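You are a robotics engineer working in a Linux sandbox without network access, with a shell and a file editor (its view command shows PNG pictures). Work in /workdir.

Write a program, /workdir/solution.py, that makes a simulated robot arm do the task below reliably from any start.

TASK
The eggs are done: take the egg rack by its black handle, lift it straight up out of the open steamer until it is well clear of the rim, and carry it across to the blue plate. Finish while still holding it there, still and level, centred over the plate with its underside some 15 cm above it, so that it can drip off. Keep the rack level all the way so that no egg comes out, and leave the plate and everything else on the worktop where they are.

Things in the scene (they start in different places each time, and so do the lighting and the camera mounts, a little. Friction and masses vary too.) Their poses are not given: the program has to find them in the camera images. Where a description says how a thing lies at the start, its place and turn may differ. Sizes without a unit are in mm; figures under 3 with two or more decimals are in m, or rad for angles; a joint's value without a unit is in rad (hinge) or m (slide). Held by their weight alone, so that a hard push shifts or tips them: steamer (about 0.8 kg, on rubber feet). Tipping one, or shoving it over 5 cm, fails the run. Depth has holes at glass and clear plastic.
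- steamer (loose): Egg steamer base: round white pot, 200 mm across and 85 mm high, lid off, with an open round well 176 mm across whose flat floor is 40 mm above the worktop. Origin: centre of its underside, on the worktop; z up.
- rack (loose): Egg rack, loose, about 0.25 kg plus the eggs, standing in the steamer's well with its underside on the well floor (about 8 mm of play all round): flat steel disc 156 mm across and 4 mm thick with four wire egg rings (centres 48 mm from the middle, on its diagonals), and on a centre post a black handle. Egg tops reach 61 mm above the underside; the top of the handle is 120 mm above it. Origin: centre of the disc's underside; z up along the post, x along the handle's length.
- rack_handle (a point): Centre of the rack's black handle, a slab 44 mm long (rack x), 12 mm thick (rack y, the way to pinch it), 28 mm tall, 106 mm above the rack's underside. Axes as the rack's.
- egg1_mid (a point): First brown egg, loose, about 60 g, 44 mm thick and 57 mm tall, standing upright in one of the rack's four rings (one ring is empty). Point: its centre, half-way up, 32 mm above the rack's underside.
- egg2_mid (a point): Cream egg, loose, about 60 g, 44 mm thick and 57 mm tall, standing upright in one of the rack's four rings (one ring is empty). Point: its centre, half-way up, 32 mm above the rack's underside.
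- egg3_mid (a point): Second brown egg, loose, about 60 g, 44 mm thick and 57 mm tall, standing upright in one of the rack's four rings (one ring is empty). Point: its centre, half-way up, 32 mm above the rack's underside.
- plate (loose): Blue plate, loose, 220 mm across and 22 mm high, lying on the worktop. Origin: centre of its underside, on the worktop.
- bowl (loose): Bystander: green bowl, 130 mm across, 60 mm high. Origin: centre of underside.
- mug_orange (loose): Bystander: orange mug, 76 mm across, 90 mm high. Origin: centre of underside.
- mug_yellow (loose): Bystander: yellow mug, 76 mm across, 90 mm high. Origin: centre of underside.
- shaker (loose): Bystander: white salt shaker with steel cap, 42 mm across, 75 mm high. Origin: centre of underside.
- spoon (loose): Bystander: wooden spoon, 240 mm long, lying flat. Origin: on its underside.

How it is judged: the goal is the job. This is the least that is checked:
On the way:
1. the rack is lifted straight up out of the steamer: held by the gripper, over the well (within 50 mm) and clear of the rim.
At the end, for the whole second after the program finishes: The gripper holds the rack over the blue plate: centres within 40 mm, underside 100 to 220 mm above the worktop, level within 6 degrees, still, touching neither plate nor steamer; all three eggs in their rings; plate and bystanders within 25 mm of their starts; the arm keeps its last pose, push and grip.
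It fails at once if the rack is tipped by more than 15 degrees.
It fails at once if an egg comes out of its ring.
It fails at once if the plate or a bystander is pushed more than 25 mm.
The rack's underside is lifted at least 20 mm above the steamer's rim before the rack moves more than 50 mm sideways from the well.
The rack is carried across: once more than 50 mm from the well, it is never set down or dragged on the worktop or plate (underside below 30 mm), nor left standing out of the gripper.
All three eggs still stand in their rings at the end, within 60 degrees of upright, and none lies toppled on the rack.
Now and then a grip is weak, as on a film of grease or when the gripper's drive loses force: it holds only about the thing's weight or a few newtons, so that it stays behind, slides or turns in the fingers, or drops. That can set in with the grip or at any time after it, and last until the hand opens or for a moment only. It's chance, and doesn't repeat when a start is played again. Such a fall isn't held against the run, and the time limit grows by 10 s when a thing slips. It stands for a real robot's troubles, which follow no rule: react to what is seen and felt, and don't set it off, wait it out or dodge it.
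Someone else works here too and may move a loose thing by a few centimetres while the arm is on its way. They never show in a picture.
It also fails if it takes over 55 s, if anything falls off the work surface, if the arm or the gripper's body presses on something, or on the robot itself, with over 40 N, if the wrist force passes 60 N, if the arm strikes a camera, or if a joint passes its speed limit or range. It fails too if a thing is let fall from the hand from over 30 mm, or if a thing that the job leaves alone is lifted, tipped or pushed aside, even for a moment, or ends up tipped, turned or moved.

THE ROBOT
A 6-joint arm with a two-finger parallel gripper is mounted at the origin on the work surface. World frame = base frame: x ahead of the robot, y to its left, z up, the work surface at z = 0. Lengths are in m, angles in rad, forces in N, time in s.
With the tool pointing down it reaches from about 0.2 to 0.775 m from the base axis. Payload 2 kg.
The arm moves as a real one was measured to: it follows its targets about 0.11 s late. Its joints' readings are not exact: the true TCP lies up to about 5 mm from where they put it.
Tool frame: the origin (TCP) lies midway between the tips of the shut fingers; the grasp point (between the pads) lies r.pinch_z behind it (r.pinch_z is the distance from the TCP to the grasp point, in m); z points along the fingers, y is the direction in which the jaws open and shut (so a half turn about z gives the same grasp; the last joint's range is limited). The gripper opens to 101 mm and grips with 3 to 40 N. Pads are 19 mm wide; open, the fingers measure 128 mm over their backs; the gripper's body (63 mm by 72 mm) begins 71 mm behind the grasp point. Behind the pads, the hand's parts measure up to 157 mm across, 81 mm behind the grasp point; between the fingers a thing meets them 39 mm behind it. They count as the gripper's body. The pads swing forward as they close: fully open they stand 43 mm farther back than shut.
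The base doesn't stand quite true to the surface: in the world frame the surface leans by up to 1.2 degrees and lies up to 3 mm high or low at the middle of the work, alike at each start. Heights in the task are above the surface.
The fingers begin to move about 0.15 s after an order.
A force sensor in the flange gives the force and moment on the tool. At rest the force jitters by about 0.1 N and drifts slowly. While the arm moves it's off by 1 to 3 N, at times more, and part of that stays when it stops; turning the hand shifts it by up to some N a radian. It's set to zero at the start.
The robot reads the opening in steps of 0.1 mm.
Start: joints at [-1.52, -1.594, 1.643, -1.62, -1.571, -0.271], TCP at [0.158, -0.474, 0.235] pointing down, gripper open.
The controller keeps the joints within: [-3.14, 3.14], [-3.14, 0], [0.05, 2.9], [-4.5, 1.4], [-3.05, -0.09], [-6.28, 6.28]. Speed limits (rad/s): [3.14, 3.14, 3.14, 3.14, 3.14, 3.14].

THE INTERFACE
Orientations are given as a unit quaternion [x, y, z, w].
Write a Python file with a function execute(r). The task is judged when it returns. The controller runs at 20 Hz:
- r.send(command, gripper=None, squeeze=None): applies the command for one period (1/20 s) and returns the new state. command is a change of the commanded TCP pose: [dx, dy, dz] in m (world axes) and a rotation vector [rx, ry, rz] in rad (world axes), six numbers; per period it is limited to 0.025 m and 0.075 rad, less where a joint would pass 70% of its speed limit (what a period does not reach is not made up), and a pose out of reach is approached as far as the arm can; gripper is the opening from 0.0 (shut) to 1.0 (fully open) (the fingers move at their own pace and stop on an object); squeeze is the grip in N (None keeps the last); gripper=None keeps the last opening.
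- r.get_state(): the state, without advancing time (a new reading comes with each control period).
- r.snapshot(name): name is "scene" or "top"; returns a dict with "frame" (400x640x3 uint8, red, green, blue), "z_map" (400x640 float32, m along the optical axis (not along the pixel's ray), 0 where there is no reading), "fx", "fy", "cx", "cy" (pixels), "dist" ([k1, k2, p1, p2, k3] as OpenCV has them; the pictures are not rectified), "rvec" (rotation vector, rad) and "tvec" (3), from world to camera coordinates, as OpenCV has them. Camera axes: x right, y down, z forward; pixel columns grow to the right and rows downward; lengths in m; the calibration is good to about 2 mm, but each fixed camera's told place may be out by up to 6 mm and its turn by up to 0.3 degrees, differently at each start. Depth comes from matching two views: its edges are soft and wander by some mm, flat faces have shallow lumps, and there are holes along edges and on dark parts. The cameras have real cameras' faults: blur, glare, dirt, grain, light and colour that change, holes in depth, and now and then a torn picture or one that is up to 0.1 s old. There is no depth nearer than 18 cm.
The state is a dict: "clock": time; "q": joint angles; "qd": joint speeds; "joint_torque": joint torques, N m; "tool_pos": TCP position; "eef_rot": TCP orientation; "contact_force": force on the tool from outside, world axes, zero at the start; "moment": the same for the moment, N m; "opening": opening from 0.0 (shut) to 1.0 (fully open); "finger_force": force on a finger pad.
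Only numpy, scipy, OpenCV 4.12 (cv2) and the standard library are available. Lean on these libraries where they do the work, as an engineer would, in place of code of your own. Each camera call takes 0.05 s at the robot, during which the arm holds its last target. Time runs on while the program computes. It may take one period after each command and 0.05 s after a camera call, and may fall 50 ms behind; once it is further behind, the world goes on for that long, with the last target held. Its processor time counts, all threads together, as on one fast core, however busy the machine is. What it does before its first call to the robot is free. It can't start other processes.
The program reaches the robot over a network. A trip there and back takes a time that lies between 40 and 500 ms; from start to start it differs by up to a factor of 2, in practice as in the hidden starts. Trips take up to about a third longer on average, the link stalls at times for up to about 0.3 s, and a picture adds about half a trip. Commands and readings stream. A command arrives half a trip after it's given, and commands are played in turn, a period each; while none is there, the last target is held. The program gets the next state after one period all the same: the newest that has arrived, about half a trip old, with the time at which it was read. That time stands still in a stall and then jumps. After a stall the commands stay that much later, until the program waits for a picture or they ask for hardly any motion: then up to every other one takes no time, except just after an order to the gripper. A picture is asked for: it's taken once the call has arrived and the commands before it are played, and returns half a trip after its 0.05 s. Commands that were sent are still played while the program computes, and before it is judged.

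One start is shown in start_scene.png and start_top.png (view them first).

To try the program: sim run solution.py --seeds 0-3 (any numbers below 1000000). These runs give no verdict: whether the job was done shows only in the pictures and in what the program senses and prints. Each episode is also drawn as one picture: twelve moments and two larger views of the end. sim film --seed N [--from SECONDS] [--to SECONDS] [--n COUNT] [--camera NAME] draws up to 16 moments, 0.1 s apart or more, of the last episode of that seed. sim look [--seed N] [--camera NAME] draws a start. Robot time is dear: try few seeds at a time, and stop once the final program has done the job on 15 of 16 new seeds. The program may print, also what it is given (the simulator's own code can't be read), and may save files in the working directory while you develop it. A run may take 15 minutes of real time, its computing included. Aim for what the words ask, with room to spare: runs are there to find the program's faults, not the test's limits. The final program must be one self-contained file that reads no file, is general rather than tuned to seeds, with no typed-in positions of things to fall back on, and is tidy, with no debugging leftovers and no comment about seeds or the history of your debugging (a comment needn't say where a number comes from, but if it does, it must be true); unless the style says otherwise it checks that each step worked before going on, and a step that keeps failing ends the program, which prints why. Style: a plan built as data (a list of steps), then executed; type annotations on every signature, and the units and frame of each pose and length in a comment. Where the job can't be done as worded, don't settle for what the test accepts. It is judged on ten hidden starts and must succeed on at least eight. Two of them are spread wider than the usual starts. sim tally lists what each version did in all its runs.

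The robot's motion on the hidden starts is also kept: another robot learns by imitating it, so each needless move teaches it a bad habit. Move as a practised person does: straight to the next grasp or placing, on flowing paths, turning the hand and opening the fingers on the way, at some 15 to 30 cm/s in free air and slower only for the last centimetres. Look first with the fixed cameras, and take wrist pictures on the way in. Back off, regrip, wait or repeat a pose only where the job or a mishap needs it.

View /workdir/start_scene.png

View /workdir/start_top.png

```bash
cd /workdir; ls -la; sim --help; sim run --help; sim look --help; sim film --help; python3 -V; nproc
```

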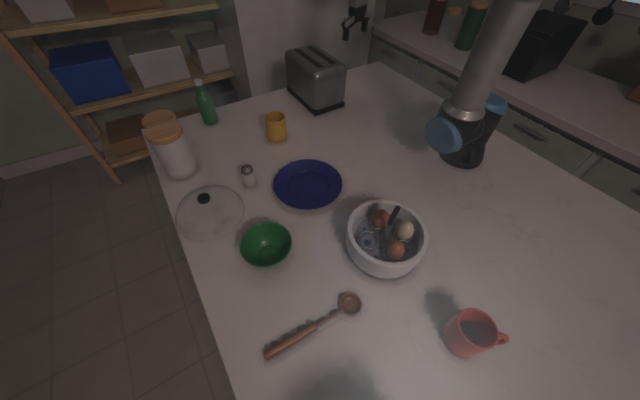

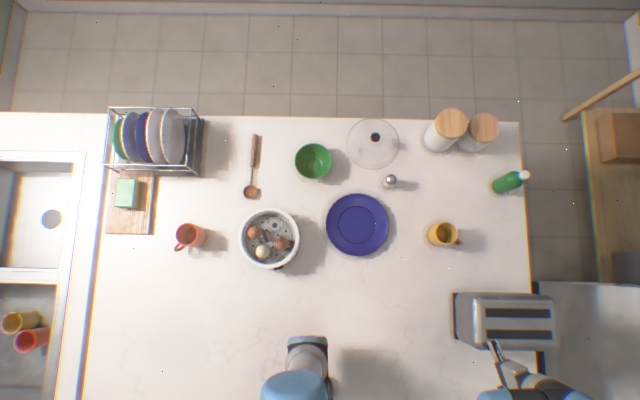

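```text
total 492
drwxr-xr-x  3 agent agent   4096 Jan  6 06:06 .
drwxr-xr-x 23 root  root    4096 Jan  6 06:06 ..
drwxr-xr-x  2 agent agent   4096 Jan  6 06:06 pics
-rw-r--r--  1 agent agent 212483 Jan  1  1970 start_scene.png
-rw-r--r--  1 agent agent 277017 Jan  1  1970 start_top.png
usage: sim [-h] {run,look,film,tally} ...

positional arguments:
  {run,look,film,tally}

options:
  -h, --help            show this help message and exit
usage: sim run [-h] [--seeds SEEDS] [--film] program

positional arguments:
  program

options:
  -h, --help     show this help message and exit
  --seeds SEEDS
  --film
usage: sim look [-h] [--seed SEED] [--camera CAMERA]

options:
  -h, --help       show this help message and exit
  --seed SEED
  --camera CAMERA
usage: sim film [-h] [--seed SEED] [--from START] [--to STOP] [--n N]
                [--camera CAMERA]

options:
  -h, --help       show this help message and exit
  --seed SEED
  --from START
  --to STOP
  --n N
  --camera CAMERA
Python 3.13.15
4
```

```bash
cd /workdir; cat > grab.py <<'E'
import numpy as np, pickle, time, os
def execute(r):
    s=r.get_state(); print(s, r.pinch_z, [a for a in dir(r) if not a.startswith('_')])
    out={'s':s,'scene':[],'top':[]}
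    for i in range(2):
        for n in ('scene','top'):
            out[n].append(r.snapshot(n)); print(r.get_state()['clock'])
    os.makedirs('data',exist_ok=True)
    k=len(os.listdir('data'))
    pickle.dump(out,open('data/d%d_%d.pkl'%(k,os.getpid()),'wb'))
    for n in ('scene','top'): print({k:v for k,v in out[n][0].items() if k not in('frame','z_map')})
E
sim run grab.py --seeds 0-5; ls data pics; sim tally
```

```text
seed 0: ran (1.78 s)
  peaks (forces smoothed over 0.04 s; joint_speed as a share of its limit): {'wrist_N': 0.02, 'joint_speed': 0.0}
  printed:
    {'clock': 0.0, 'q': array([-1.520316, -1.593912,  1.643424, -1.6203  , -1.5708  , -0.271332]), 'qd': array([ 0.00180343, -0.00073389, -0.00315925, -0.00178198, -0.00269986,
           -0.00023154]), 'joint_torque': array([-4.03208273e-01, -2.05037092e+01, -2.25597263e+01, -2.49425124e+00,
           -2.53534611e-02,  2.07356545e-02]), 'tool_pos': array([ 0.1581338 , -0.47431851,  0.23498785]), 'eef_rot': array([ 8.11260244e-01, -5.84685228e-01, -4.03548608e-06, -2.10281700e-06]), 'contact_force': array([0., 0., 0.]), 'moment': array([-5.11991559e-05, -7.20388480e-04,  4.35770483e-04]), 'finger_force': 0.0, 'opening': 1.0} 0.015 ['Unreachable', 'get_state', 'pinch_z', 'send', 'snapshot']
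    0.1
    0.2167
    0.3417
    0.4583
    {'fx': 274.59259259259255, 'fy': 274.59259259259255, 'cx': 319.5, 'cy': 199.5, 'dist': array([-0.0091,  0.0116,  0.    ,  0.    ,  0.    ]), 'rvec': array([ 0.84306455,  2.66115717, -0.90464855]), 'tvec': array([ 0.46631357, -0.19253048,  1.02465821])}
    {'fx': 363.125, 'fy': 362.15, 'cx': 321.375, 'cy': 206.90833333333333, 'dist': array([-0.05182,  0.05373,  0.00024,  0.00125, -0.01751]), 'rvec': array([ 2.11913709, -2.13726911,  0.16151761]), 'tvec': array([-0.01571659,  0.59248866,  1.15099805])}
seed 1: ran (2.01 s)
  peaks (forces smoothed over 0.04 s; joint_speed as a share of its limit): {'wrist_N': 0.02, 'joint_speed': 0.0}
  printed:
    {'clock': 0.0, 'q': array([-1.520292, -1.593888,  1.6434  , -1.620312, -1.5708  , -0.271296]), 'qd': array([-0.00042539,  0.00083727, -0.00268388, -0.00057471,  0.00350224,
            0.00258072]), 'joint_torque': array([ -0.391931  , -20.57190282, -22.5339877 ,  -2.48652824,
             0.03211301,   0.04836189]), 'tool_pos': array([ 0.1581459 , -0.4743289 ,  0.23498929]), 'eef_rot': array([ 8.11256736e-01, -5.84690096e-01, -2.86154365e-07,  2.58153705e-06]), 'contact_force': array([0., 0., 0.]), 'moment': array([0.00834971, 0.00556615, 0.00314626]), 'finger_force': 0.0, 'opening': 1.0} 0.015 ['Unreachable', 'get_state', 'pinch_z', 'send', 'snapshot']
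    0.1333
    0.3167
    0.4917
    0.6667
    {'fx': 274.59259259259255, 'fy': 274.59259259259255, 'cx': 319.5, 'cy': 199.5, 'dist': array([-0.0091,  0.0116,  0.    ,  0.    ,  0.    ]), 'rvec': array([ 0.90286635,  2.62833482, -0.89821551]), 'tvec': array([ 0.44563709, -0.21973666,  0.99825062])}
    {'fx': 363.125, 'fy': 362.15, 'cx': 321.375, 'cy': 206.90833333333333, 'dist': array([-0.05182,  0.05373,  0.00024,  0.00125, -0.01751]), 'rvec': array([ 2.09825921, -2.14423023,  0.16497859]), 'tvec': array([0.00695535, 0.58857844, 1.16953235])}
seed 2: ran (1.86 s)
  peaks (forces smoothed over 0.04 s; joint_speed as a share of its limit): {'wrist_N': 0.02, 'joint_speed': 0.0}
  printed:
    {'clock': 0.0, 'q': array([-1.52028 , -1.593888,  1.643412, -1.6203  , -1.570812, -0.271284]), 'qd': array([-0.00082731, -0.00117504,  0.00211799,  0.00072231,  0.00194052,
           -0.00260146]), 'joint_torque': array([-4.03021454e-01, -2.06177433e+01, -2.25617586e+01, -2.49528796e+00,
           -2.06346927e-02, -3.75263163e-02]), 'tool_pos': array([ 0.15814718, -0.47431898,  0.23498219]), 'eef_rot': array([ 8.11256736e-01, -5.84690096e-01, -1.24692134e-05, -3.03738448e-06]), 'contact_force': array([0., 0., 0.]), 'moment': array([-0.00012818,  0.00121303,  0.00091474]), 'finger_force': 0.0, 'opening': 1.0} 0.015 ['Unreachable', 'get_state', 'pinch_z', 'send', 'snapshot']
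    0.1167
    0.2583
    0.3833
    0.5333
    {'fx': 274.59259259259255, 'fy': 274.59259259259255, 'cx': 319.5, 'cy': 199.5, 'dist': array([-0.0091,  0.0116,  0.    ,  0.    ,  0.    ]), 'rvec': array([ 0.86935911,  2.64750118, -0.95093001]), 'tvec': array([ 0.48466913, -0.19874196,  1.02401675])}
    {'fx': 363.125, 'fy': 362.15, 'cx': 321.375, 'cy': 206.90833333333333, 'dist': array([-0.05182,  0.05373,  0.00024,  0.00125, -0.01751]), 'rvec': array([ 2.1529786 , -2.12052145,  0.19204587]), 'tvec': array([-0.02893567,  0.59499389,  1.17549156])}
seed 3: ran (1.97 s)
  peaks (forces smoothed over 0.04 s; joint_speed as a share of its limit): {'wrist_N': 0.02, 'joint_speed': 0.0}
  printed:
    {'clock': 0.0, 'q': array([-1.520292, -1.5939  ,  1.6434  , -1.6203  , -1.570776, -0.271296]), 'qd': array([-0.0013581 ,  0.00187948,  0.00042113,  0.00136389, -0.00064914,
           -0.00184458]), 'joint_torque': array([-4.46547138e-01, -2.06947599e+01, -2.25734745e+01, -2.43694450e+00,
            3.90547523e-03, -7.52369794e-03]), 'tool_pos': array([ 0.15815365, -0.47432363,  0.23499387]), 'eef_rot': array([ 8.11256736e-01, -5.84690096e-01,  9.08231160e-06, -4.91725255e-06]), 'contact_force': array([0., 0., 0.]), 'moment': array([-0.00657326,  0.00102955,  0.00501097]), 'finger_force': 0.0, 'opening': 1.0} 0.015 ['Unreachable', 'get_state', 'pinch_z', 'send', 'snapshot']
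    0.125
    0.3083
    0.475
    0.6333
    {'fx': 274.59259259259255, 'fy': 274.59259259259255, 'cx': 319.5, 'cy': 199.5, 'dist': array([-0.0091,  0.0116,  0.    ,  0.    ,  0.    ]), 'rvec': array([ 0.87728586,  2.64614495, -0.92224753]), 'tvec': array([ 0.47850222, -0.20421116,  1.02040787])}
    {'fx': 363.125, 'fy': 362.15, 'cx': 321.375, 'cy': 206.90833333333333, 'dist': array([-0.05182,  0.05373,  0.00024,  0.00125, -0.01751]), 'rvec': array([ 2.16005578, -2.11370928,  0.12259796]), 'tvec': array([-0.00627236,  0.57238004,  1.19235178])}
seed 4: ran (1.98 s)
  peaks (forces smoothed over 0.04 s; joint_speed as a share of its limit): {'wrist_N': 0.02, 'joint_speed': 0.0}
  printed:
    {'clock': 0.0, 'q': array([-1.520292, -1.593888,  1.643412, -1.620288, -1.570788, -0.271296]), 'qd': array([-0.00016054,  0.00103233, -0.00084835, -0.00187924, -0.00150002,
            0.00053514]), 'joint_torque': array([ -0.41209078, -20.65809287, -22.5737074 ,  -2.47466512,
            -0.06714259,  -0.02852382]), 'tool_pos': array([ 0.15814928, -0.47431647,  0.23498099]), 'eef_rot': array([ 8.11256736e-01, -5.84690096e-01, -6.85010578e-06, -1.52205567e-05]), 'contact_force': array([0., 0., 0.]), 'moment': array([ 0.00116605, -0.00218089,  0.01020551]), 'finger_force': 0.0, 'opening': 1.0} 0.015 ['Unreachable', 'get_state', 'pinch_z', 'send', 'snapshot']
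    0.1333
    0.3
    0.475
    0.6417
    {'fx': 274.59259259259255, 'fy': 274.59259259259255, 'cx': 319.5, 'cy': 199.5, 'dist': array([-0.0091,  0.0116,  0.    ,  0.    ,  0.    ]), 'rvec': array([ 0.91481847,  2.60408774, -0.94035113]), 'tvec': array([ 0.43048782, -0.2067141 ,  1.04787969])}
    {'fx': 363.125, 'fy': 362.15, 'cx': 321.375, 'cy': 206.90833333333333, 'dist': array([-0.05182,  0.05373,  0.00024,  0.00125, -0.01751]), 'rvec': array([ 2.12446142, -2.10472526,  0.15385574]), 'tvec': array([-0.00631716,  0.5922834 ,  1.17178172])}
seed 5: ran (1.8 s)
  peaks (forces smoothed over 0.04 s; joint_speed as a share of its limit): {'wrist_N': 0.02, 'joint_speed': 0.0}
  printed:
    {'clock': 0.0, 'q': array([-1.520292, -1.593912,  1.6434  , -1.620324, -1.570788, -0.27132 ]), 'qd': array([ 0.00106751,  0.00367065, -0.00150292, -0.00331726,  0.00098092,
           -0.00028221]), 'joint_torque': array([ -0.40694682, -20.75340549, -22.62579543,  -2.45069599,
            -0.08110022,   0.02414513]), 'tool_pos': array([ 0.15815001, -0.47433097,  0.23500205]), 'eef_rot': array([ 8.11263752e-01, -5.84680360e-01,  1.56461084e-05,  1.28850290e-05]), 'contact_force': array([0., 0., 0.]), 'moment': array([-0.00982169, -0.0034544 , -0.00083793]), 'finger_force': 0.0, 'opening': 1.0} 0.015 ['Unreachable', 'get_state', 'pinch_z', 'send', 'snapshot']
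    0.1
    0.225
    0.35
    0.475
    {'fx': 274.59259259259255, 'fy': 274.59259259259255, 'cx': 319.5, 'cy': 199.5, 'dist': array([-0.0091,  0.0116,  0.    ,  0.    ,  0.    ]), 'rvec': array([ 0.79252708,  2.67296405, -0.91960808]), 'tvec': array([ 0.49991497, -0.17092865,  1.00410591])}
    {'fx': 363.125, 'fy': 362.15, 'cx': 321.375, 'cy': 206.90833333333333, 'dist': array([-0.05182,  0.05373,  0.00024,  0.00125, -0.01751]), 'rvec': array([ 2.12028243, -2.15485949,  0.17423545]), 'tvec': array([-0.00842804,  0.5819346 ,  1.16664459])}
6 run
data:
d0_873.pkl
d1_876.pkl
d2_875.pkl
d3_877.pkl
d4_1706.pkl
d5_1709.pkl

pics:
version 1, grab.py: 6 runs, on seeds 0-5; peak wrist force 0 N, highest fall 0 mm, largest shift of a thing to be left alone 0 mm
The program as it stands hasn't run.
```

```bash
cd /workdir; cat > viz.py <<'E'
import numpy as np, cv2, pickle, glob
fs=sorted(glob.glob('data/*.pkl'))
D=[pickle.load(open(f,'rb')) for f in fs]
for n in ('scene','top'):
    ims=[d[n][0]['frame'][:,:,::-1] for d in D]
    cv2.imwrite(f'all_{n}.png',np.vstack([np.hstack(ims[i:i+2]) for i in range(0,6,2)]))
for d in D:
  for n in ('scene','top'):
    s=d[n][0];R=cv2.Rodrigues(s['rvec'])[0];print(n,-R.T@s['tvec'])
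E
python3 viz.py; python3 -c "import matplotlib"
```

View /workdir/all_scene.png

View /workdir/all_top.png

```text
scene [0.83792553 0.36118755 0.6869244 ]
top [ 0.39405867 -0.0372196   1.23264707]
scene [0.8565575  0.35212243 0.67395686]
top [ 0.40080079 -0.0269522   1.26015607]
scene [0.85734246 0.36758242 0.67294866]
top [ 0.38777738 -0.01014013  1.25942896]
scene [0.84101576 0.34042406 0.64821668]
top [ 0.37639031 -0.02700271  1.25374641]
scene [0.85413005 0.37720797 0.67400173]
top [ 0.3774211  -0.04016099  1.25692177]
scene [0.84436657 0.34922235 0.67264337]
top [ 0.38641136 -0.01501115  1.24508611]
Traceback (most recent call last):
  File "<string>", line 1, in <module>
    import matplotlib
ModuleNotFoundError: No module named 'matplotlib'
```

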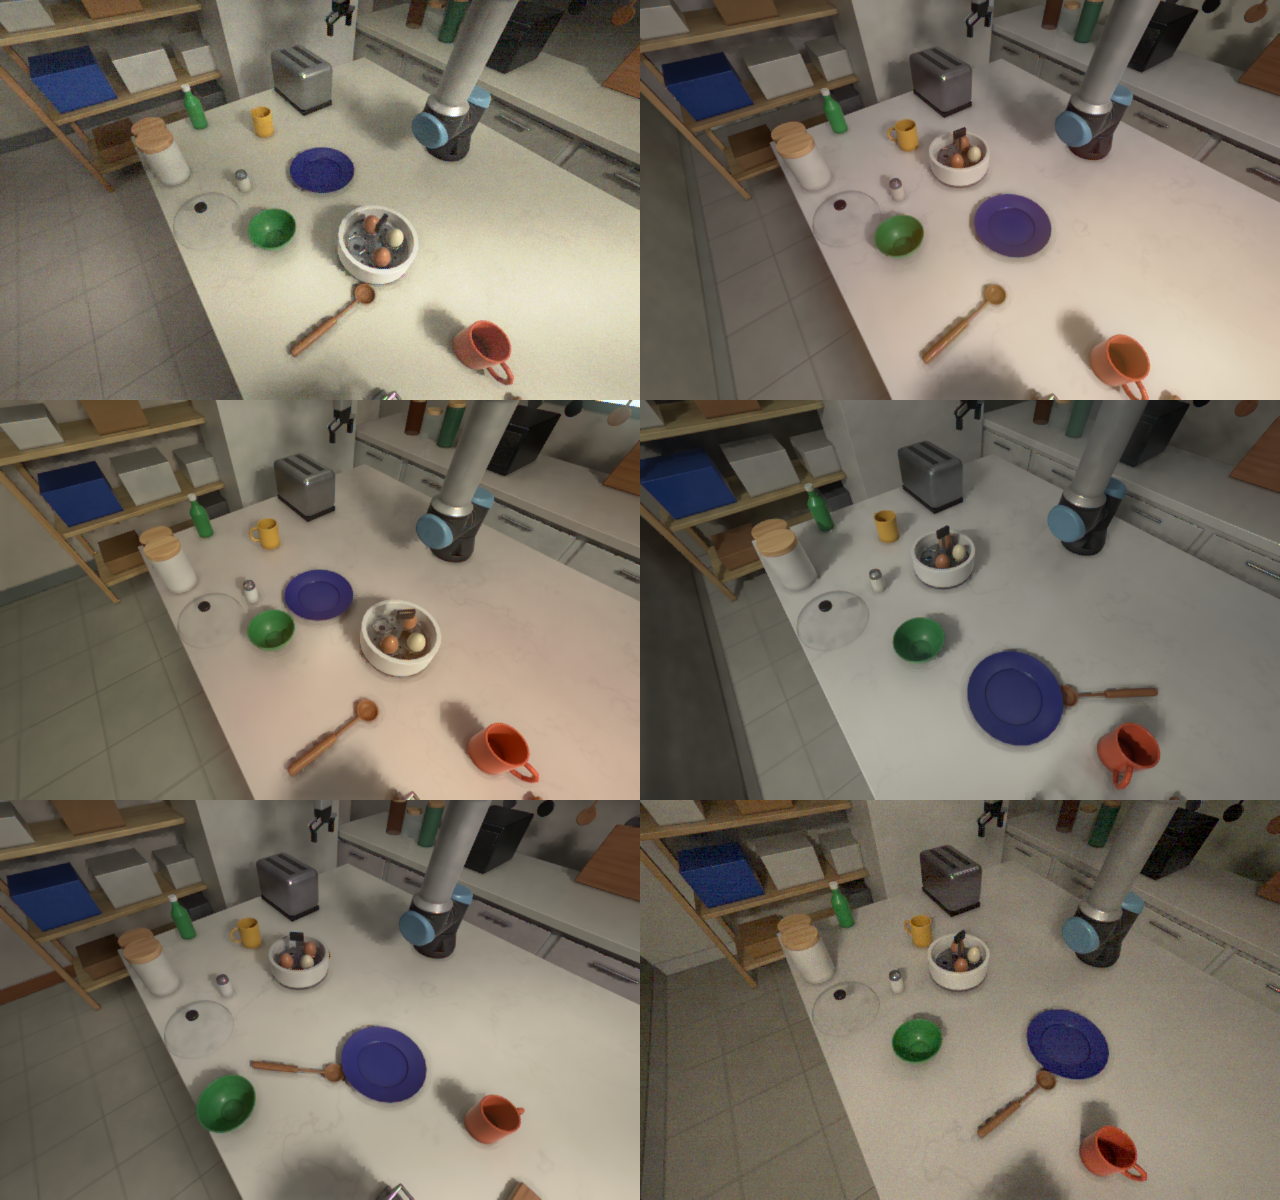

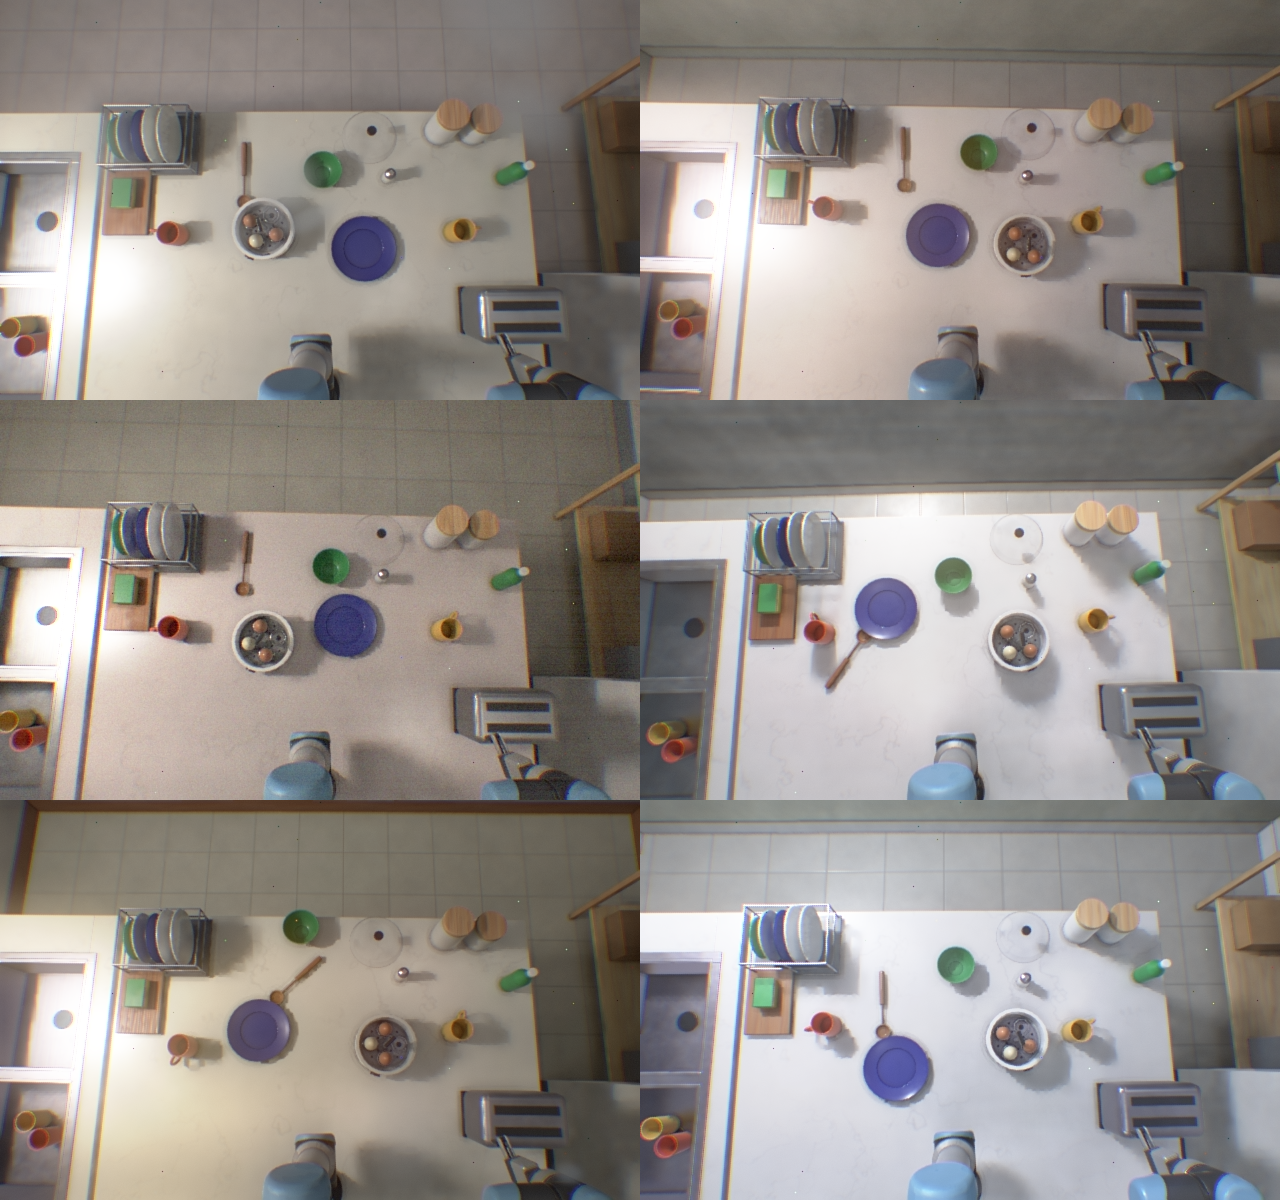

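```bash
cd /workdir; cat > viz2.py <<'E'
import numpy as np, cv2, pickle, glob
fs=sorted(glob.glob('data/*.pkl'))
D=[pickle.load(open(f,'rb')) for f in fs]
def cloud(s):
    K=np.array([[s['fx'],0,s['cx']],[0,s['fy'],s['cy']],[0,0,1]])
    u,v=np.meshgrid(np.arange(640.),np.arange(400.))
    n=cv2.undistortPoints(np.stack([u,v],-1).reshape(-1,1,2),K,s['dist']).reshape(400,640,2)
    P=np.dstack([n,np.ones((400,640))])*s['z_map'][...,None]
    R=cv2.Rodrigues(s['rvec'])[0]
    return (P-s['tvec'])@R
c={'top':[(263,228),(384,245),(263,241),(379,241),(385,246),(376,240)],'scene':[(377,240),(319,156),(400,235),(303,155),(299,158),(318,158)]}
rows=[]
for n in ('top','scene'):
  a=[];b=[]
  for d,(u,v) in zip(D,c[n]):
    s=d[n][0];P=cloud(s);h=44
    a.append(cv2.resize(s['frame'][v-h:v+h,u-h:u+h,::-1],(320,320),interpolation=cv2.INTER_CUBIC))
    z=cv2.applyColorMap(np.clip((P[...,2]+.01)/.18*255,0,255).astype(np.uint8),cv2.COLORMAP_TURBO);z[s['z_map']==0]=0
    b.append(cv2.resize(z[v-h:v+h,u-h:u+h],(320,320),interpolation=cv2.INTER_NEAREST))
  rows+= [np.hstack(a),np.hstack(b)]
cv2.imwrite('crop.png',np.vstack(rows))
o=[]
for n in ('top','scene'):
    s=D[0][n][0];P=cloud(s)
    z=cv2.applyColorMap(np.clip((P[...,2]+.02)/.3*255,0,255).astype(np.uint8),cv2.COLORMAP_TURBO);z[s['z_map']==0]=0
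    z2=cv2.applyColorMap(np.clip((P[...,2]+.025)/.05*255,0,255).astype(np.uint8),cv2.COLORMAP_TURBO);z2[s['z_map']==0]=0
    o.append(np.hstack([z,z2]))
cv2.imwrite('h.png',np.vstack(o))
E
python3 viz2.py
```

View /workdir/crop.png

View /workdir/h.png

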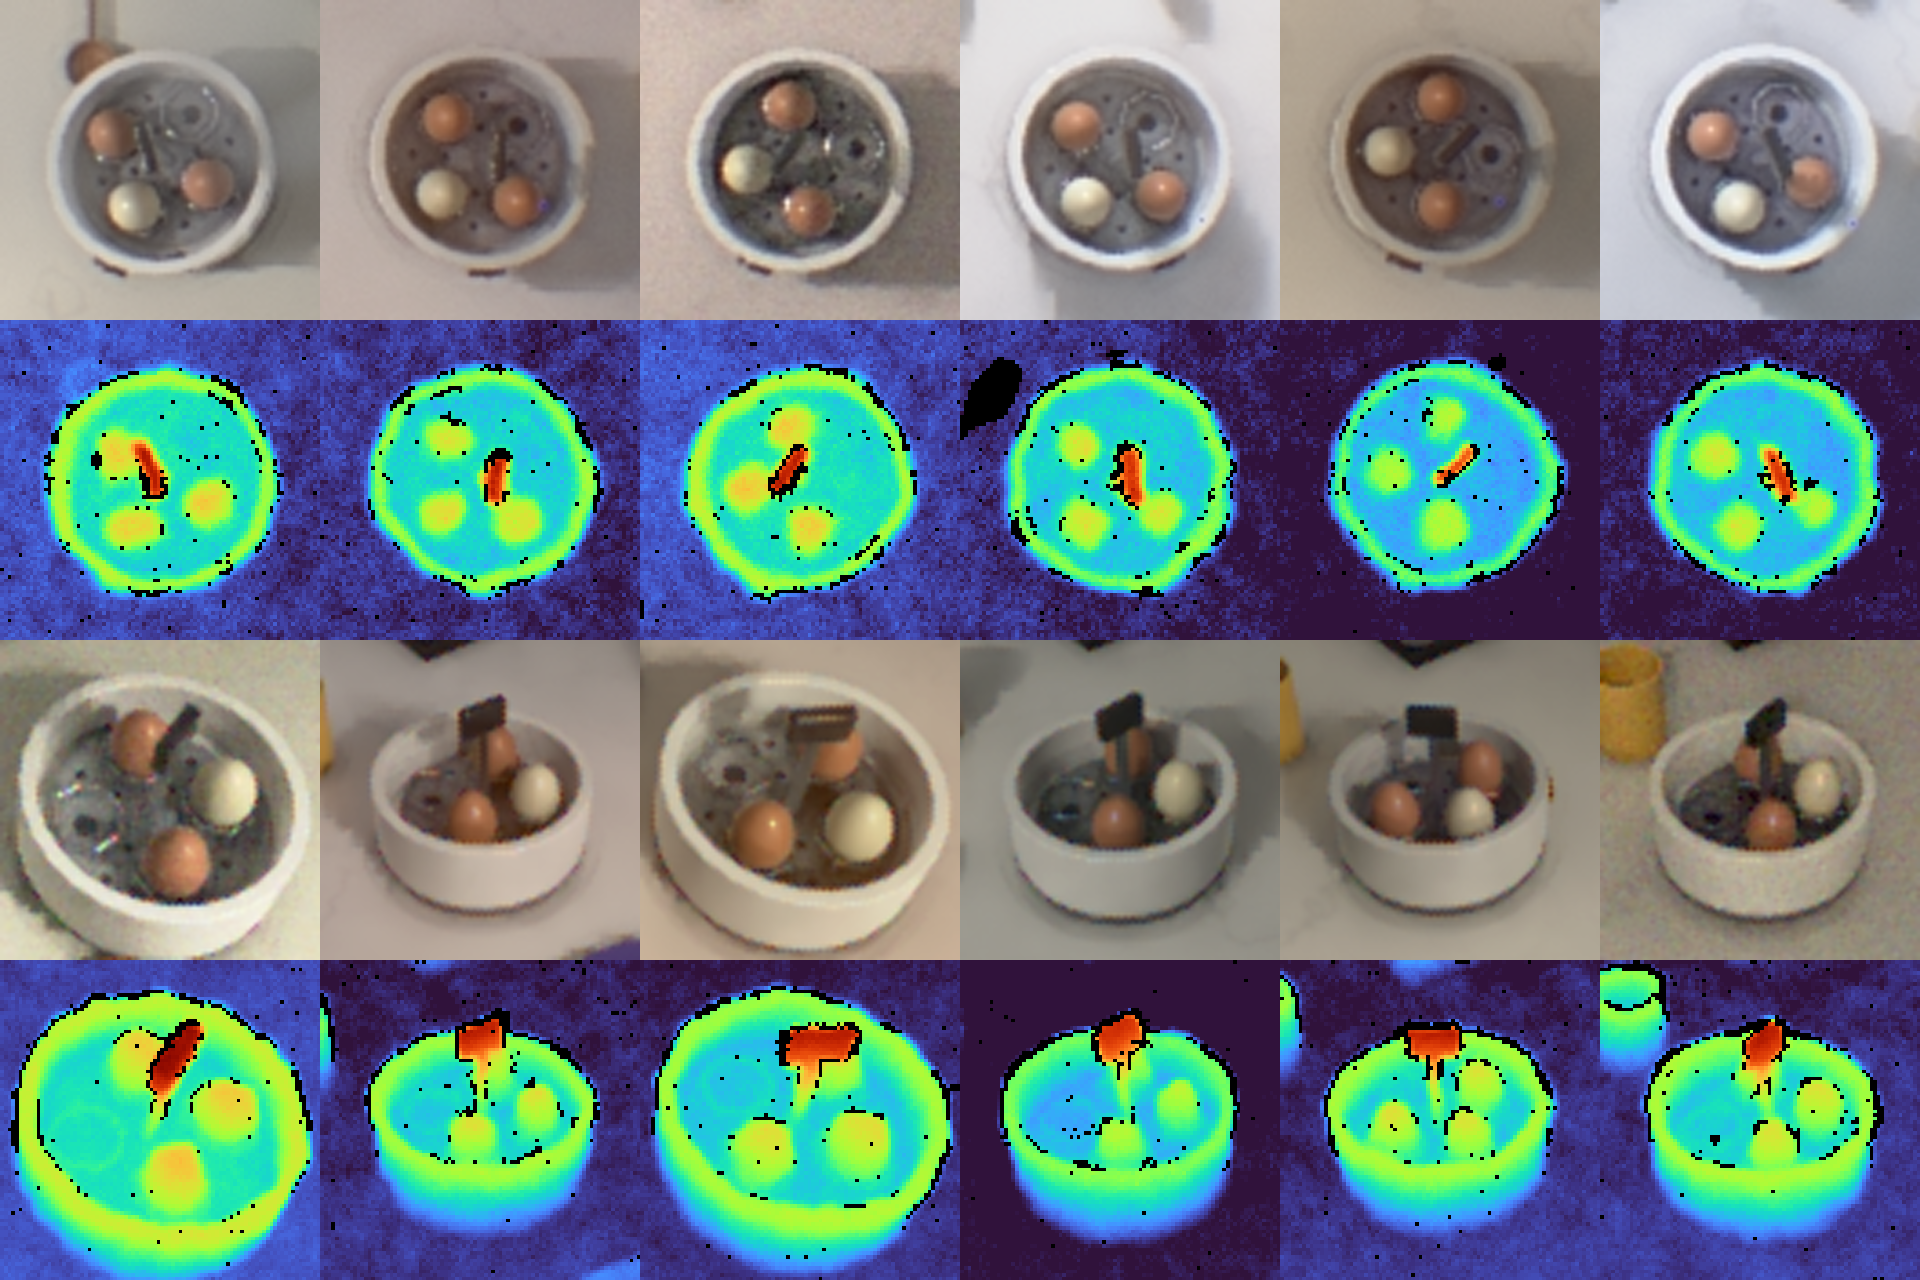

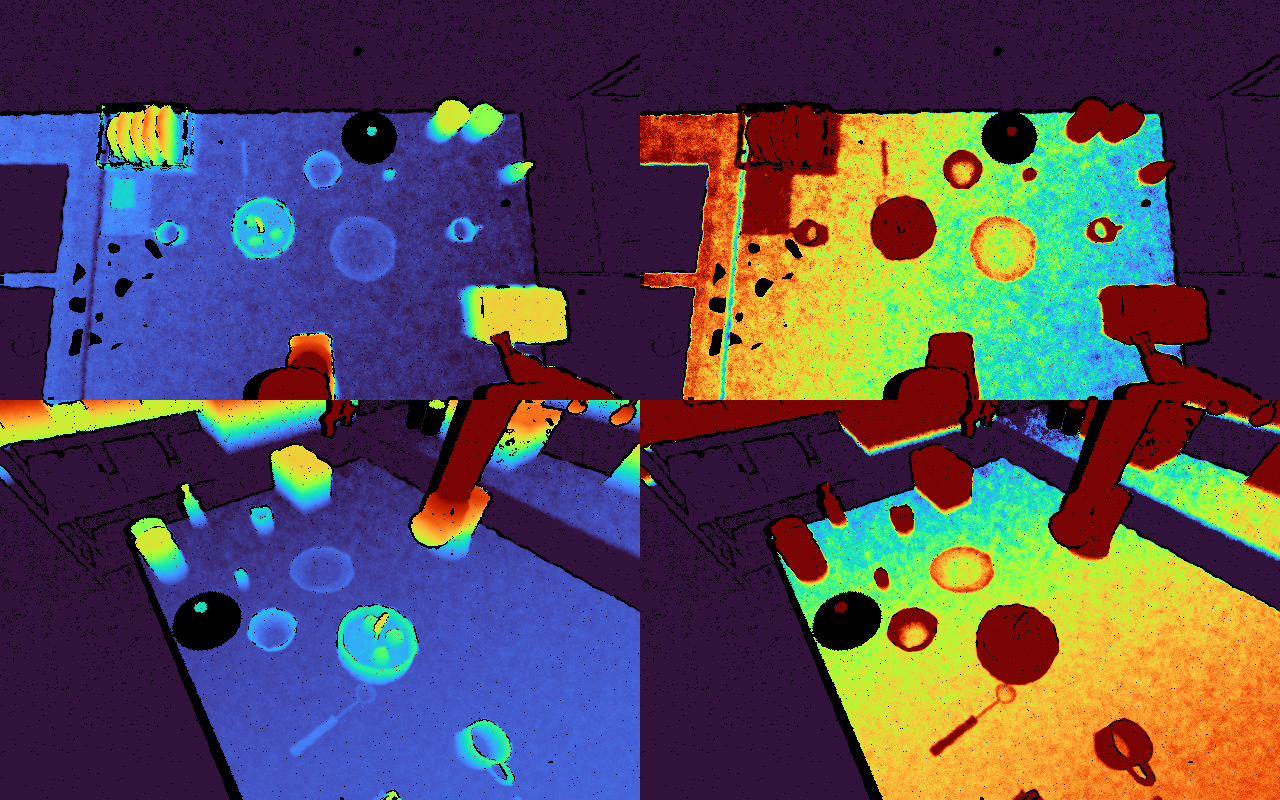

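```bash
cd /workdir; cat > perc.py <<'E'
from __future__ import annotations

from dataclasses import dataclass, field
from typing import Any, Callable, Optional

import cv2
import numpy as np
from scipy.optimize import least_squares
from scipy.spatial.transform import Rotation

Array = np.ndarray

# Sizes from the task, m. Heights are above the worktop, or above the rack's underside for its parts.
STEAMER_RADIUS, WELL_RADIUS, RIM_HEIGHT, WELL_FLOOR = 0.100, 0.088, 0.085, 0.040
DISC_RADIUS, DISC_THICKNESS = 0.078, 0.004
HANDLE_HEIGHT = 0.106
HANDLE_HALF = np.array([0.022, 0.006, 0.014])
EGG_HALF = np.array([0.022, 0.022, 0.0285])
EGG_CENTRES = np.array([[x * 0.034, y * 0.034, 0.032] for x in (1, -1) for y in (1, -1)])
PLATE_RADIUS, PLATE_HEIGHT = 0.110, 0.022

# Plan-view grid over the arm's reach: corner (x, y) in the world frame and cell size, m.
GRID_CORNER, GRID_CELL, GRID_SHAPE = np.array([0.0, -0.8]), 0.004, (225, 400)


@dataclass
class Pose:
    """A rigid pose in the world frame."""
    pos: Array  # m
    rot: Rotation

    def local(self, points: Array) -> Array:
        """World points (m) in this pose's own frame (m)."""
        return (points - self.pos) @ self.rot.as_matrix()


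@dataclass
class View:
    """What one picture shows of the space over the worktop."""
    points: Array  # N x 3, m, world frame
    colours: Array  # N x 3, RGB
    heights: Array  # N, m above the worktop as this camera sees it
    plane: Array  # the worktop as z = a x + b y + c, m, world frame


def fit_plane(points: Array) -> Array:
    """The worktop (a, b, c) through world points (m), trimming what stands on it."""
    near = points[(np.abs(points[:, 2]) < 0.03) & (np.abs(points[:, 1]) < 0.45) & (points[:, 0] > 0.15)][::5]
    design = np.column_stack([near[:, :2], np.ones(len(near))])
    keep = np.ones(len(near), bool)
    for band in (0.012, 0.007, 0.005, 0.004, 0.004):
        plane = np.linalg.lstsq(design[keep], near[keep, 2], rcond=None)[0]
        keep = np.abs(design @ plane - near[:, 2]) < band
    return plane

RAYS={}
def make_view(shot):
    key=shot['fx']
    if key not in RAYS:
        rows, cols = shot["z_map"].shape
        matrix = np.array([[shot["fx"], 0, shot["cx"]], [0, shot["fy"], shot["cy"]], [0, 0, 1]])
        pixels = np.mgrid[:rows, :cols][::-1].reshape(2, -1).T.astype(np.float32)
        flat = cv2.undistortPoints(pixels[:, None], matrix, np.asarray(shot["dist"]))[:, 0]
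        RAYS[key]=np.column_stack([flat, np.ones(len(flat))])
    depth = shot["z_map"].ravel()
    points = (RAYS[key] * depth[:, None] - shot["tvec"]) @ Rotation.from_rotvec(shot["rvec"]).as_matrix()
    keep = (depth > 0) & (points[:,0]>0)&(points[:,0]<0.9)&(np.abs(points[:,1])<0.8)&(points[:,2]>-0.04)&(points[:,2]<0.45)
    points = points[keep]
    plane = fit_plane(points)
    return View(points, shot["frame"].reshape(-1, 3)[keep].astype(np.float32), points[:, 2] - points[:, :2] @ plane[:2] - plane[2], plane)

def occupancy(points):
    cells = ((points[:, :2] - GRID_CORNER) / GRID_CELL).astype(int)
    cells = cells[((cells >= 0) & (cells < GRID_SHAPE)).all(axis=1)]
    grid = np.zeros(GRID_SHAPE, np.float32)
    grid[cells[:, 0], cells[:, 1]] = 1
    return cv2.morphologyEx(grid, cv2.MORPH_CLOSE, np.ones((2, 2), np.uint8), anchor=(0,0)) if False else grid

def ring(inner, outer):
    span = np.arange(-35, 36) * GRID_CELL
    radius = np.hypot(span[:, None], span)
    kernel = ((radius >= inner) & (radius <= outer)).astype(np.float32)
    return kernel / kernel.sum()

def cover(points, inner, outer):
    return cv2.filter2D(occupancy(points), -1, ring(inner, outer), borderType=cv2.BORDER_CONSTANT)

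def peak(score):
    cell = np.unravel_index(np.argmax(score), score.shape)
    return GRID_CORNER + (np.array(cell) + 0.5) * GRID_CELL, float(score[cell])

def find_plate(v):
    white = np.median(v.colours[np.abs(v.heights) < 0.004][::20], axis=0)
    c = v.colours / white
    blue = c[:, 2] > 1.35 * c[:, :2].max(axis=1)
    low = v.heights < PLATE_HEIGHT + 0.012
    score = cover(v.points[low & blue], 0, PLATE_RADIUS) - cover(v.points[low & ~blue], 0, PLATE_RADIUS)
    return peak(score)

def find_steamer(v):
    rim = np.abs(v.heights - RIM_HEIGHT) < 0.012
    score = cover(v.points[rim], WELL_RADIUS-.002, STEAMER_RADIUS+.002) - cover(v.points[v.heights<0.02], 0, WELL_RADIUS)- cover(v.points[v.heights>0.06], STEAMER_RADIUS+.012, STEAMER_RADIUS+.03)
    c,s= peak(score)
    near=(np.linalg.norm(v.points[:,:2]-c,axis=1)<0.115)&(np.linalg.norm(v.points[:,:2]-c,axis=1)>0.078)&(v.heights>0.055)&(v.heights<0.1)
    xy,h=v.points[near,:2],v.heights[near]
    def res(c):
        q=np.column_stack([np.abs(np.linalg.norm(xy-c,axis=1)-0.094)-0.006,h-RIM_HEIGHT])
        return np.linalg.norm(np.maximum(q,0),axis=1)+np.minimum(q.max(axis=1),0)
    f=least_squares(res,c,loss='cauchy',f_scale=0.003,x_scale=0.01)
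    return f.x,s

def box_distance(p, half):
    q = np.abs(p) - half
    return np.linalg.norm(np.maximum(q, 0), axis=1) + np.minimum(q.max(axis=1), 0)

def part_distances(p):
    """Signed distances (m) of rack-frame points from the handle, the nearest egg and the disc."""
    handle = box_distance(p - [0, 0, HANDLE_HEIGHT], HANDLE_HALF)
    e = np.column_stack([np.abs(p[:, :2]), p[:, 2]]) - EGG_CENTRES[0]
    egg = np.linalg.norm(e, axis=1) * (1 - 1 / np.maximum(np.linalg.norm(e / EGG_HALF, axis=1),1e-6))
    disc = box_distance(np.column_stack([np.hypot(p[:,0],p[:,1]), p[:,2]]), np.array([DISC_RADIUS, DISC_THICKNESS]))
    return np.column_stack([handle, egg, disc])

def fit_rack(points, guess, free_tilt):
    p=guess.local(points)
    pts=points[(np.hypot(p[:,0],p[:,1])<DISC_RADIUS)&(p[:,2]>-0.015)&(p[:,2]<0.132)]
    def pose(x):
        tilt = x[4:] if free_tilt else (0,0)
        return Pose(guess.pos+x[:3], guess.rot*Rotation.from_rotvec([*tilt,x[3]]))
    def res(x):
        d=part_distances(pose(x).local(pts))
        return d[np.arange(len(d)),np.abs(d).argmin(axis=1)]
    n=6 if free_tilt else 4
    f=least_squares(res,np.zeros(n),loss='cauchy',f_scale=0.004,x_scale=[.01,.01,.01,.2,.2,.2][:n],max_nfev=25,ftol=1e-4)
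    P=pose(f.x); l=P.local(pts); d=np.abs(part_distances(l))
    egg=l[(d[:,1]<0.005)&(l[:,2]>0.03)]
    cnt=[int(((np.sign(egg[:,:2])==np.sign(c[:2])).all(1)).sum()) for c in EGG_CENTRES]
    return P,(d.min(1)<0.005).mean(),int((d[:,0]<0.005).sum()),cnt
E
cat > t1.py <<'E'
from perc import *
import pickle,glob,time
np.set_printoptions(precision=1,suppress=True)
for f in sorted(glob.glob('data/*.pkl')):
  d=pickle.load(open(f,'rb'));print(f)
  for n in ('top','scene'):
    for s in d[n]:
      t=time.process_time()
      v=make_view(s);t1=time.process_time();p,ps=find_plate(v);c,cs=find_steamer(v)
      H=v.points[(np.linalg.norm(v.points[:,:2]-c,axis=1)<0.045)&(v.heights>0.128)&(v.heights<0.175)]
      ax=np.linalg.eigh(np.cov(H[:,:2].T))[1][:,1];yaw=np.arctan(ax[1]/ax[0])
      nn=np.array([-v.plane[0],-v.plane[1],1]);lean=Rotation.align_vectors([nn],[[0,0,1]])[0]
      z0=v.plane@[*c,1]
      g=Pose(np.array([*c,z0+.04]),lean*Rotation.from_rotvec([0,0,yaw]))
      P,q,nh,cnt=fit_rack(v.points,g,False)
      P6=fit_rack(v.points,g,True)[0]
      print(f'{n:5s}',np.degrees(v.plane[:2]).round(2).tolist(),'z%.1f'%(1e3*v.plane@[.45,0,1]),'pl',p*1e3,'%.2f'%ps,'st',c*1e3,'%.2f'%cs,'H',(H[:,:2].mean(0)-c)*1e3,'%.0f'%np.degrees(yaw),'rack',(P.pos-g.pos)*1e3,'%.1f'%P.rot.as_euler('xyz',degrees=True)[2],'%.2f'%q,nh,cnt,np.degrees((g.rot.inv()*P6.rot).as_rotvec()[:2]),'t%.2f %.2f'%(t1-t,time.process_time()-t1))
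E
OMP_NUM_THREADS=1 python3 t1.py
```

```text
data/d0_873.pkl
top   [0.43, 1.03] z-1.0 pl [ 458. -162.] 0.94 st [522.4 168.1] 0.49 H [ 2.4 -2.9] 24 rack [2.1 1.7 3.8] 19.7 0.81 39 [71, 0, 80, 98] [-0.2 -1.6] t0.18 0.39
top   [0.45, 1.02] z-1.2 pl [ 458. -162.] 0.94 st [523.7 167.7] 0.48 H [-0.7 -1.1] 29 rack [2.1 1.5 3.7] 18.5 0.81 33 [67, 0, 87, 98] [-1.2 -0.4] t0.04 0.49
scene [0.17, 1.17] z1.7 pl [ 442. -170.] 0.69 st [512.4 163.6] 0.76 H [7.4 1.7] 17 rack [2.1 1.8 1.3] 17.4 0.83 113 [222, 0, 206, 141] [ 0.1 -0.3] t0.09 0.26
scene [0.2, 1.16] z1.6 pl [ 442. -170.] 0.68 st [511.9 164.3] 0.77 H [9.  0.8] 18 rack [3.1 0.7 1.2] 18.2 0.84 101 [236, 0, 203, 135] [ 0.1 -0.9] t0.07 0.28
data/d1_876.pkl
top   [0.49, 0.81] z0.6 pl [470.  82.] 0.27 st [ 451.1 -201.3] 0.45 H [-5.4 -0.5] -6 rack [ 0.3 -1.6  3. ] -6.5 0.83 39 [56, 0, 84, 113] [ 0.4 -1.2] t0.04 0.41
top   [0.47, 0.77] z0.6 pl [478.  94.] 0.26 st [ 450.3 -203.3] 0.48 H [-3.4  2.6] -11 rack [-1.9  0.1  2.3] -5.5 0.81 40 [62, 2, 55, 134] [-0.3 -0. ] t0.05 0.33
scene [0.53, 0.88] z0.3 pl [474.  78.] 0.69 st [ 453.7 -193.8] 0.50 H [ 1.1 -1.5] 16 rack [-2.9 -1.   2.3] -4.8 0.73 75 [106, 0, 88, 44] [-1.6  0.2] t0.04 0.34
scene [0.51, 0.87] z0.4 pl [474.  78.] 0.66 st [ 453.4 -194.1] 0.49 H [ 1.2 -0.4] 6 rack [-1.4 -0.8  2.3] -3.6 0.74 93 [109, 0, 80, 40] [-0.8 -0.7] t0.04 0.28
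data/d2_875.pkl
top   [0.64, 0.98] z1.2 pl [ 542. -102.] 0.93 st [476.5 169.4] 0.44 H [ 4.  -0.3] -32 rack [1.8 0.3 1.2] -32.4 0.81 26 [81, 0, 105, 89] [-1.3  0.4] t0.04 0.35
top   [0.68, 0.99] z1.0 pl [ 542. -102.] 0.93 st [475.9 169.6] 0.44 H [ 3.9 -1.9] -43 rack [1.8 1.8 3.5] -35.3 0.82 35 [92, 0, 104, 75] [-1.8  0.3] t0.04 0.42
scene [0.48, 1.26] z-7.4 pl [ 526. -106.] 0.78 st [468.6 172. ] 0.76 H [ 3.4 -0.9] -29 rack [1.  0.5 1.4] -31.8 0.80 148 [224, 0, 227, 71] [-0.  1.] t0.04 0.31
scene [0.49, 1.25] z-7.4 pl [ 530. -106.] 0.78 st [468.4 171.9] 0.73 H [ 3.9 -0.3] -25 rack [1.5 0.3 1.6] -31.4 0.81 149 [219, 0, 208, 79] [-0.1  0.4] t0.04 0.29
data/d3_877.pkl
top   [0.37, 1.32] z-0.4 pl [602. 262.] 0.58 st [ 475.1 -187.6] 0.52 H [-8. -2.] 5 rack [-3.6 -2.9  2.7] 2.3 0.82 51 [61, 5, 95, 65] [-0.1 -1. ] t0.07 0.35
top   [0.37, 1.34] z-0.6 pl [598. 262.] 0.59 st [ 474.4 -189.8] 0.46 H [-6.3 -2.3] 4 rack [-1.4 -0.5  2.2] 2.6 0.81 46 [64, 3, 82, 67] [ 0.1 -0.4] t0.04 0.36
scene [0.5, 1.13] z-8.2 pl [598. 250.] 0.96 st [ 477.4 -201. ] 0.56 H [0.5 4.5] 19 rack [-4.1  2.6  2.6] 5.6 0.74 96 [94, 0, 99, 49] [-3.5 -0.3] t0.04 0.35
scene [0.51, 1.15] z-8.2 pl [598. 250.] 0.95 st [ 477.5 -200.2] 0.52 H [1.3 2. ] 4 rack [-2.7  0.7  2.6] 4.9 0.75 91 [104, 0, 96, 58] [-1.7 -1.4] t0.05 0.45
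data/d4_1706.pkl
top   [0.38, 1.01] z-9.6 pl [518. 226.] 0.48 st [ 469.7 -213.3] 0.50 H [ 2.3 -0.3] -50 rack [ 0.4 -0.3  2. ] -49.6 0.81 25 [68, 1, 76, 147] [1.2 0.2] t0.03 0.41
top   [0.4, 1.03] z-9.8 pl [522. 222.] 0.49 st [ 468.7 -213.7] 0.51 H [5.1 1.2] -44 rack [2.5 0.5 2.1] -47.1 0.81 27 [36, 0, 120, 148] [0.7 0.9] t0.03 0.30
scene [0.29, 1.03] z1.4 pl [514. 218.] 0.92 st [ 472.2 -210.9] 0.50 H [1.5 1.1] -43 rack [2.2 0.5 2.1] -45.8 0.71 83 [105, 3, 94, 99] [-1.1 -2.4] t0.04 0.24
scene [0.3, 1.02] z1.4 pl [514. 218.] 0.92 st [ 473.7 -211.7] 0.54 H [2.2 1.4] -63 rack [0.9 1.4 2.6] -46.0 0.73 80 [96, 8, 109, 107] [-1.  -3.4] t0.03 0.24
data/d5_1709.pkl
top   [0.4, 1.07] z-5.4 pl [382. 210.] 0.88 st [ 471.5 -195.5] 0.51 H [-3.5 -1.1] 21 rack [-1.2  0.5  2.3] 18.2 0.83 42 [116, 3, 85, 51] [ 1.  -0.7] t0.04 0.34
top   [0.44, 1.03] z-5.5 pl [382. 210.] 0.87 st [ 471.3 -193.9] 0.51 H [-5.6 -2. ] 19 rack [-1.7 -0.9  2.2] 17.4 0.79 41 [89, 1, 71, 68] [ 0.5 -2.2] t0.04 0.41
scene [0.32, 0.85] z1.1 pl [382. 202.] 0.89 st [ 476.5 -196.3] 0.54 H [1.6 3.4] 32 rack [-0.8  2.7  2.4] 18.5 0.78 74 [106, 0, 117, 33] [-1.8 -0.1] t0.04 0.28
scene [0.3, 0.86] z1.2 pl [382. 202.] 0.89 st [ 475.4 -197.2] 0.52 H [1.6 5.1] 28 rack [-0.8  2.9  3.3] 18.4 0.77 65 [95, 0, 111, 34] [-2.8 -0.3] t0.04 0.47
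```

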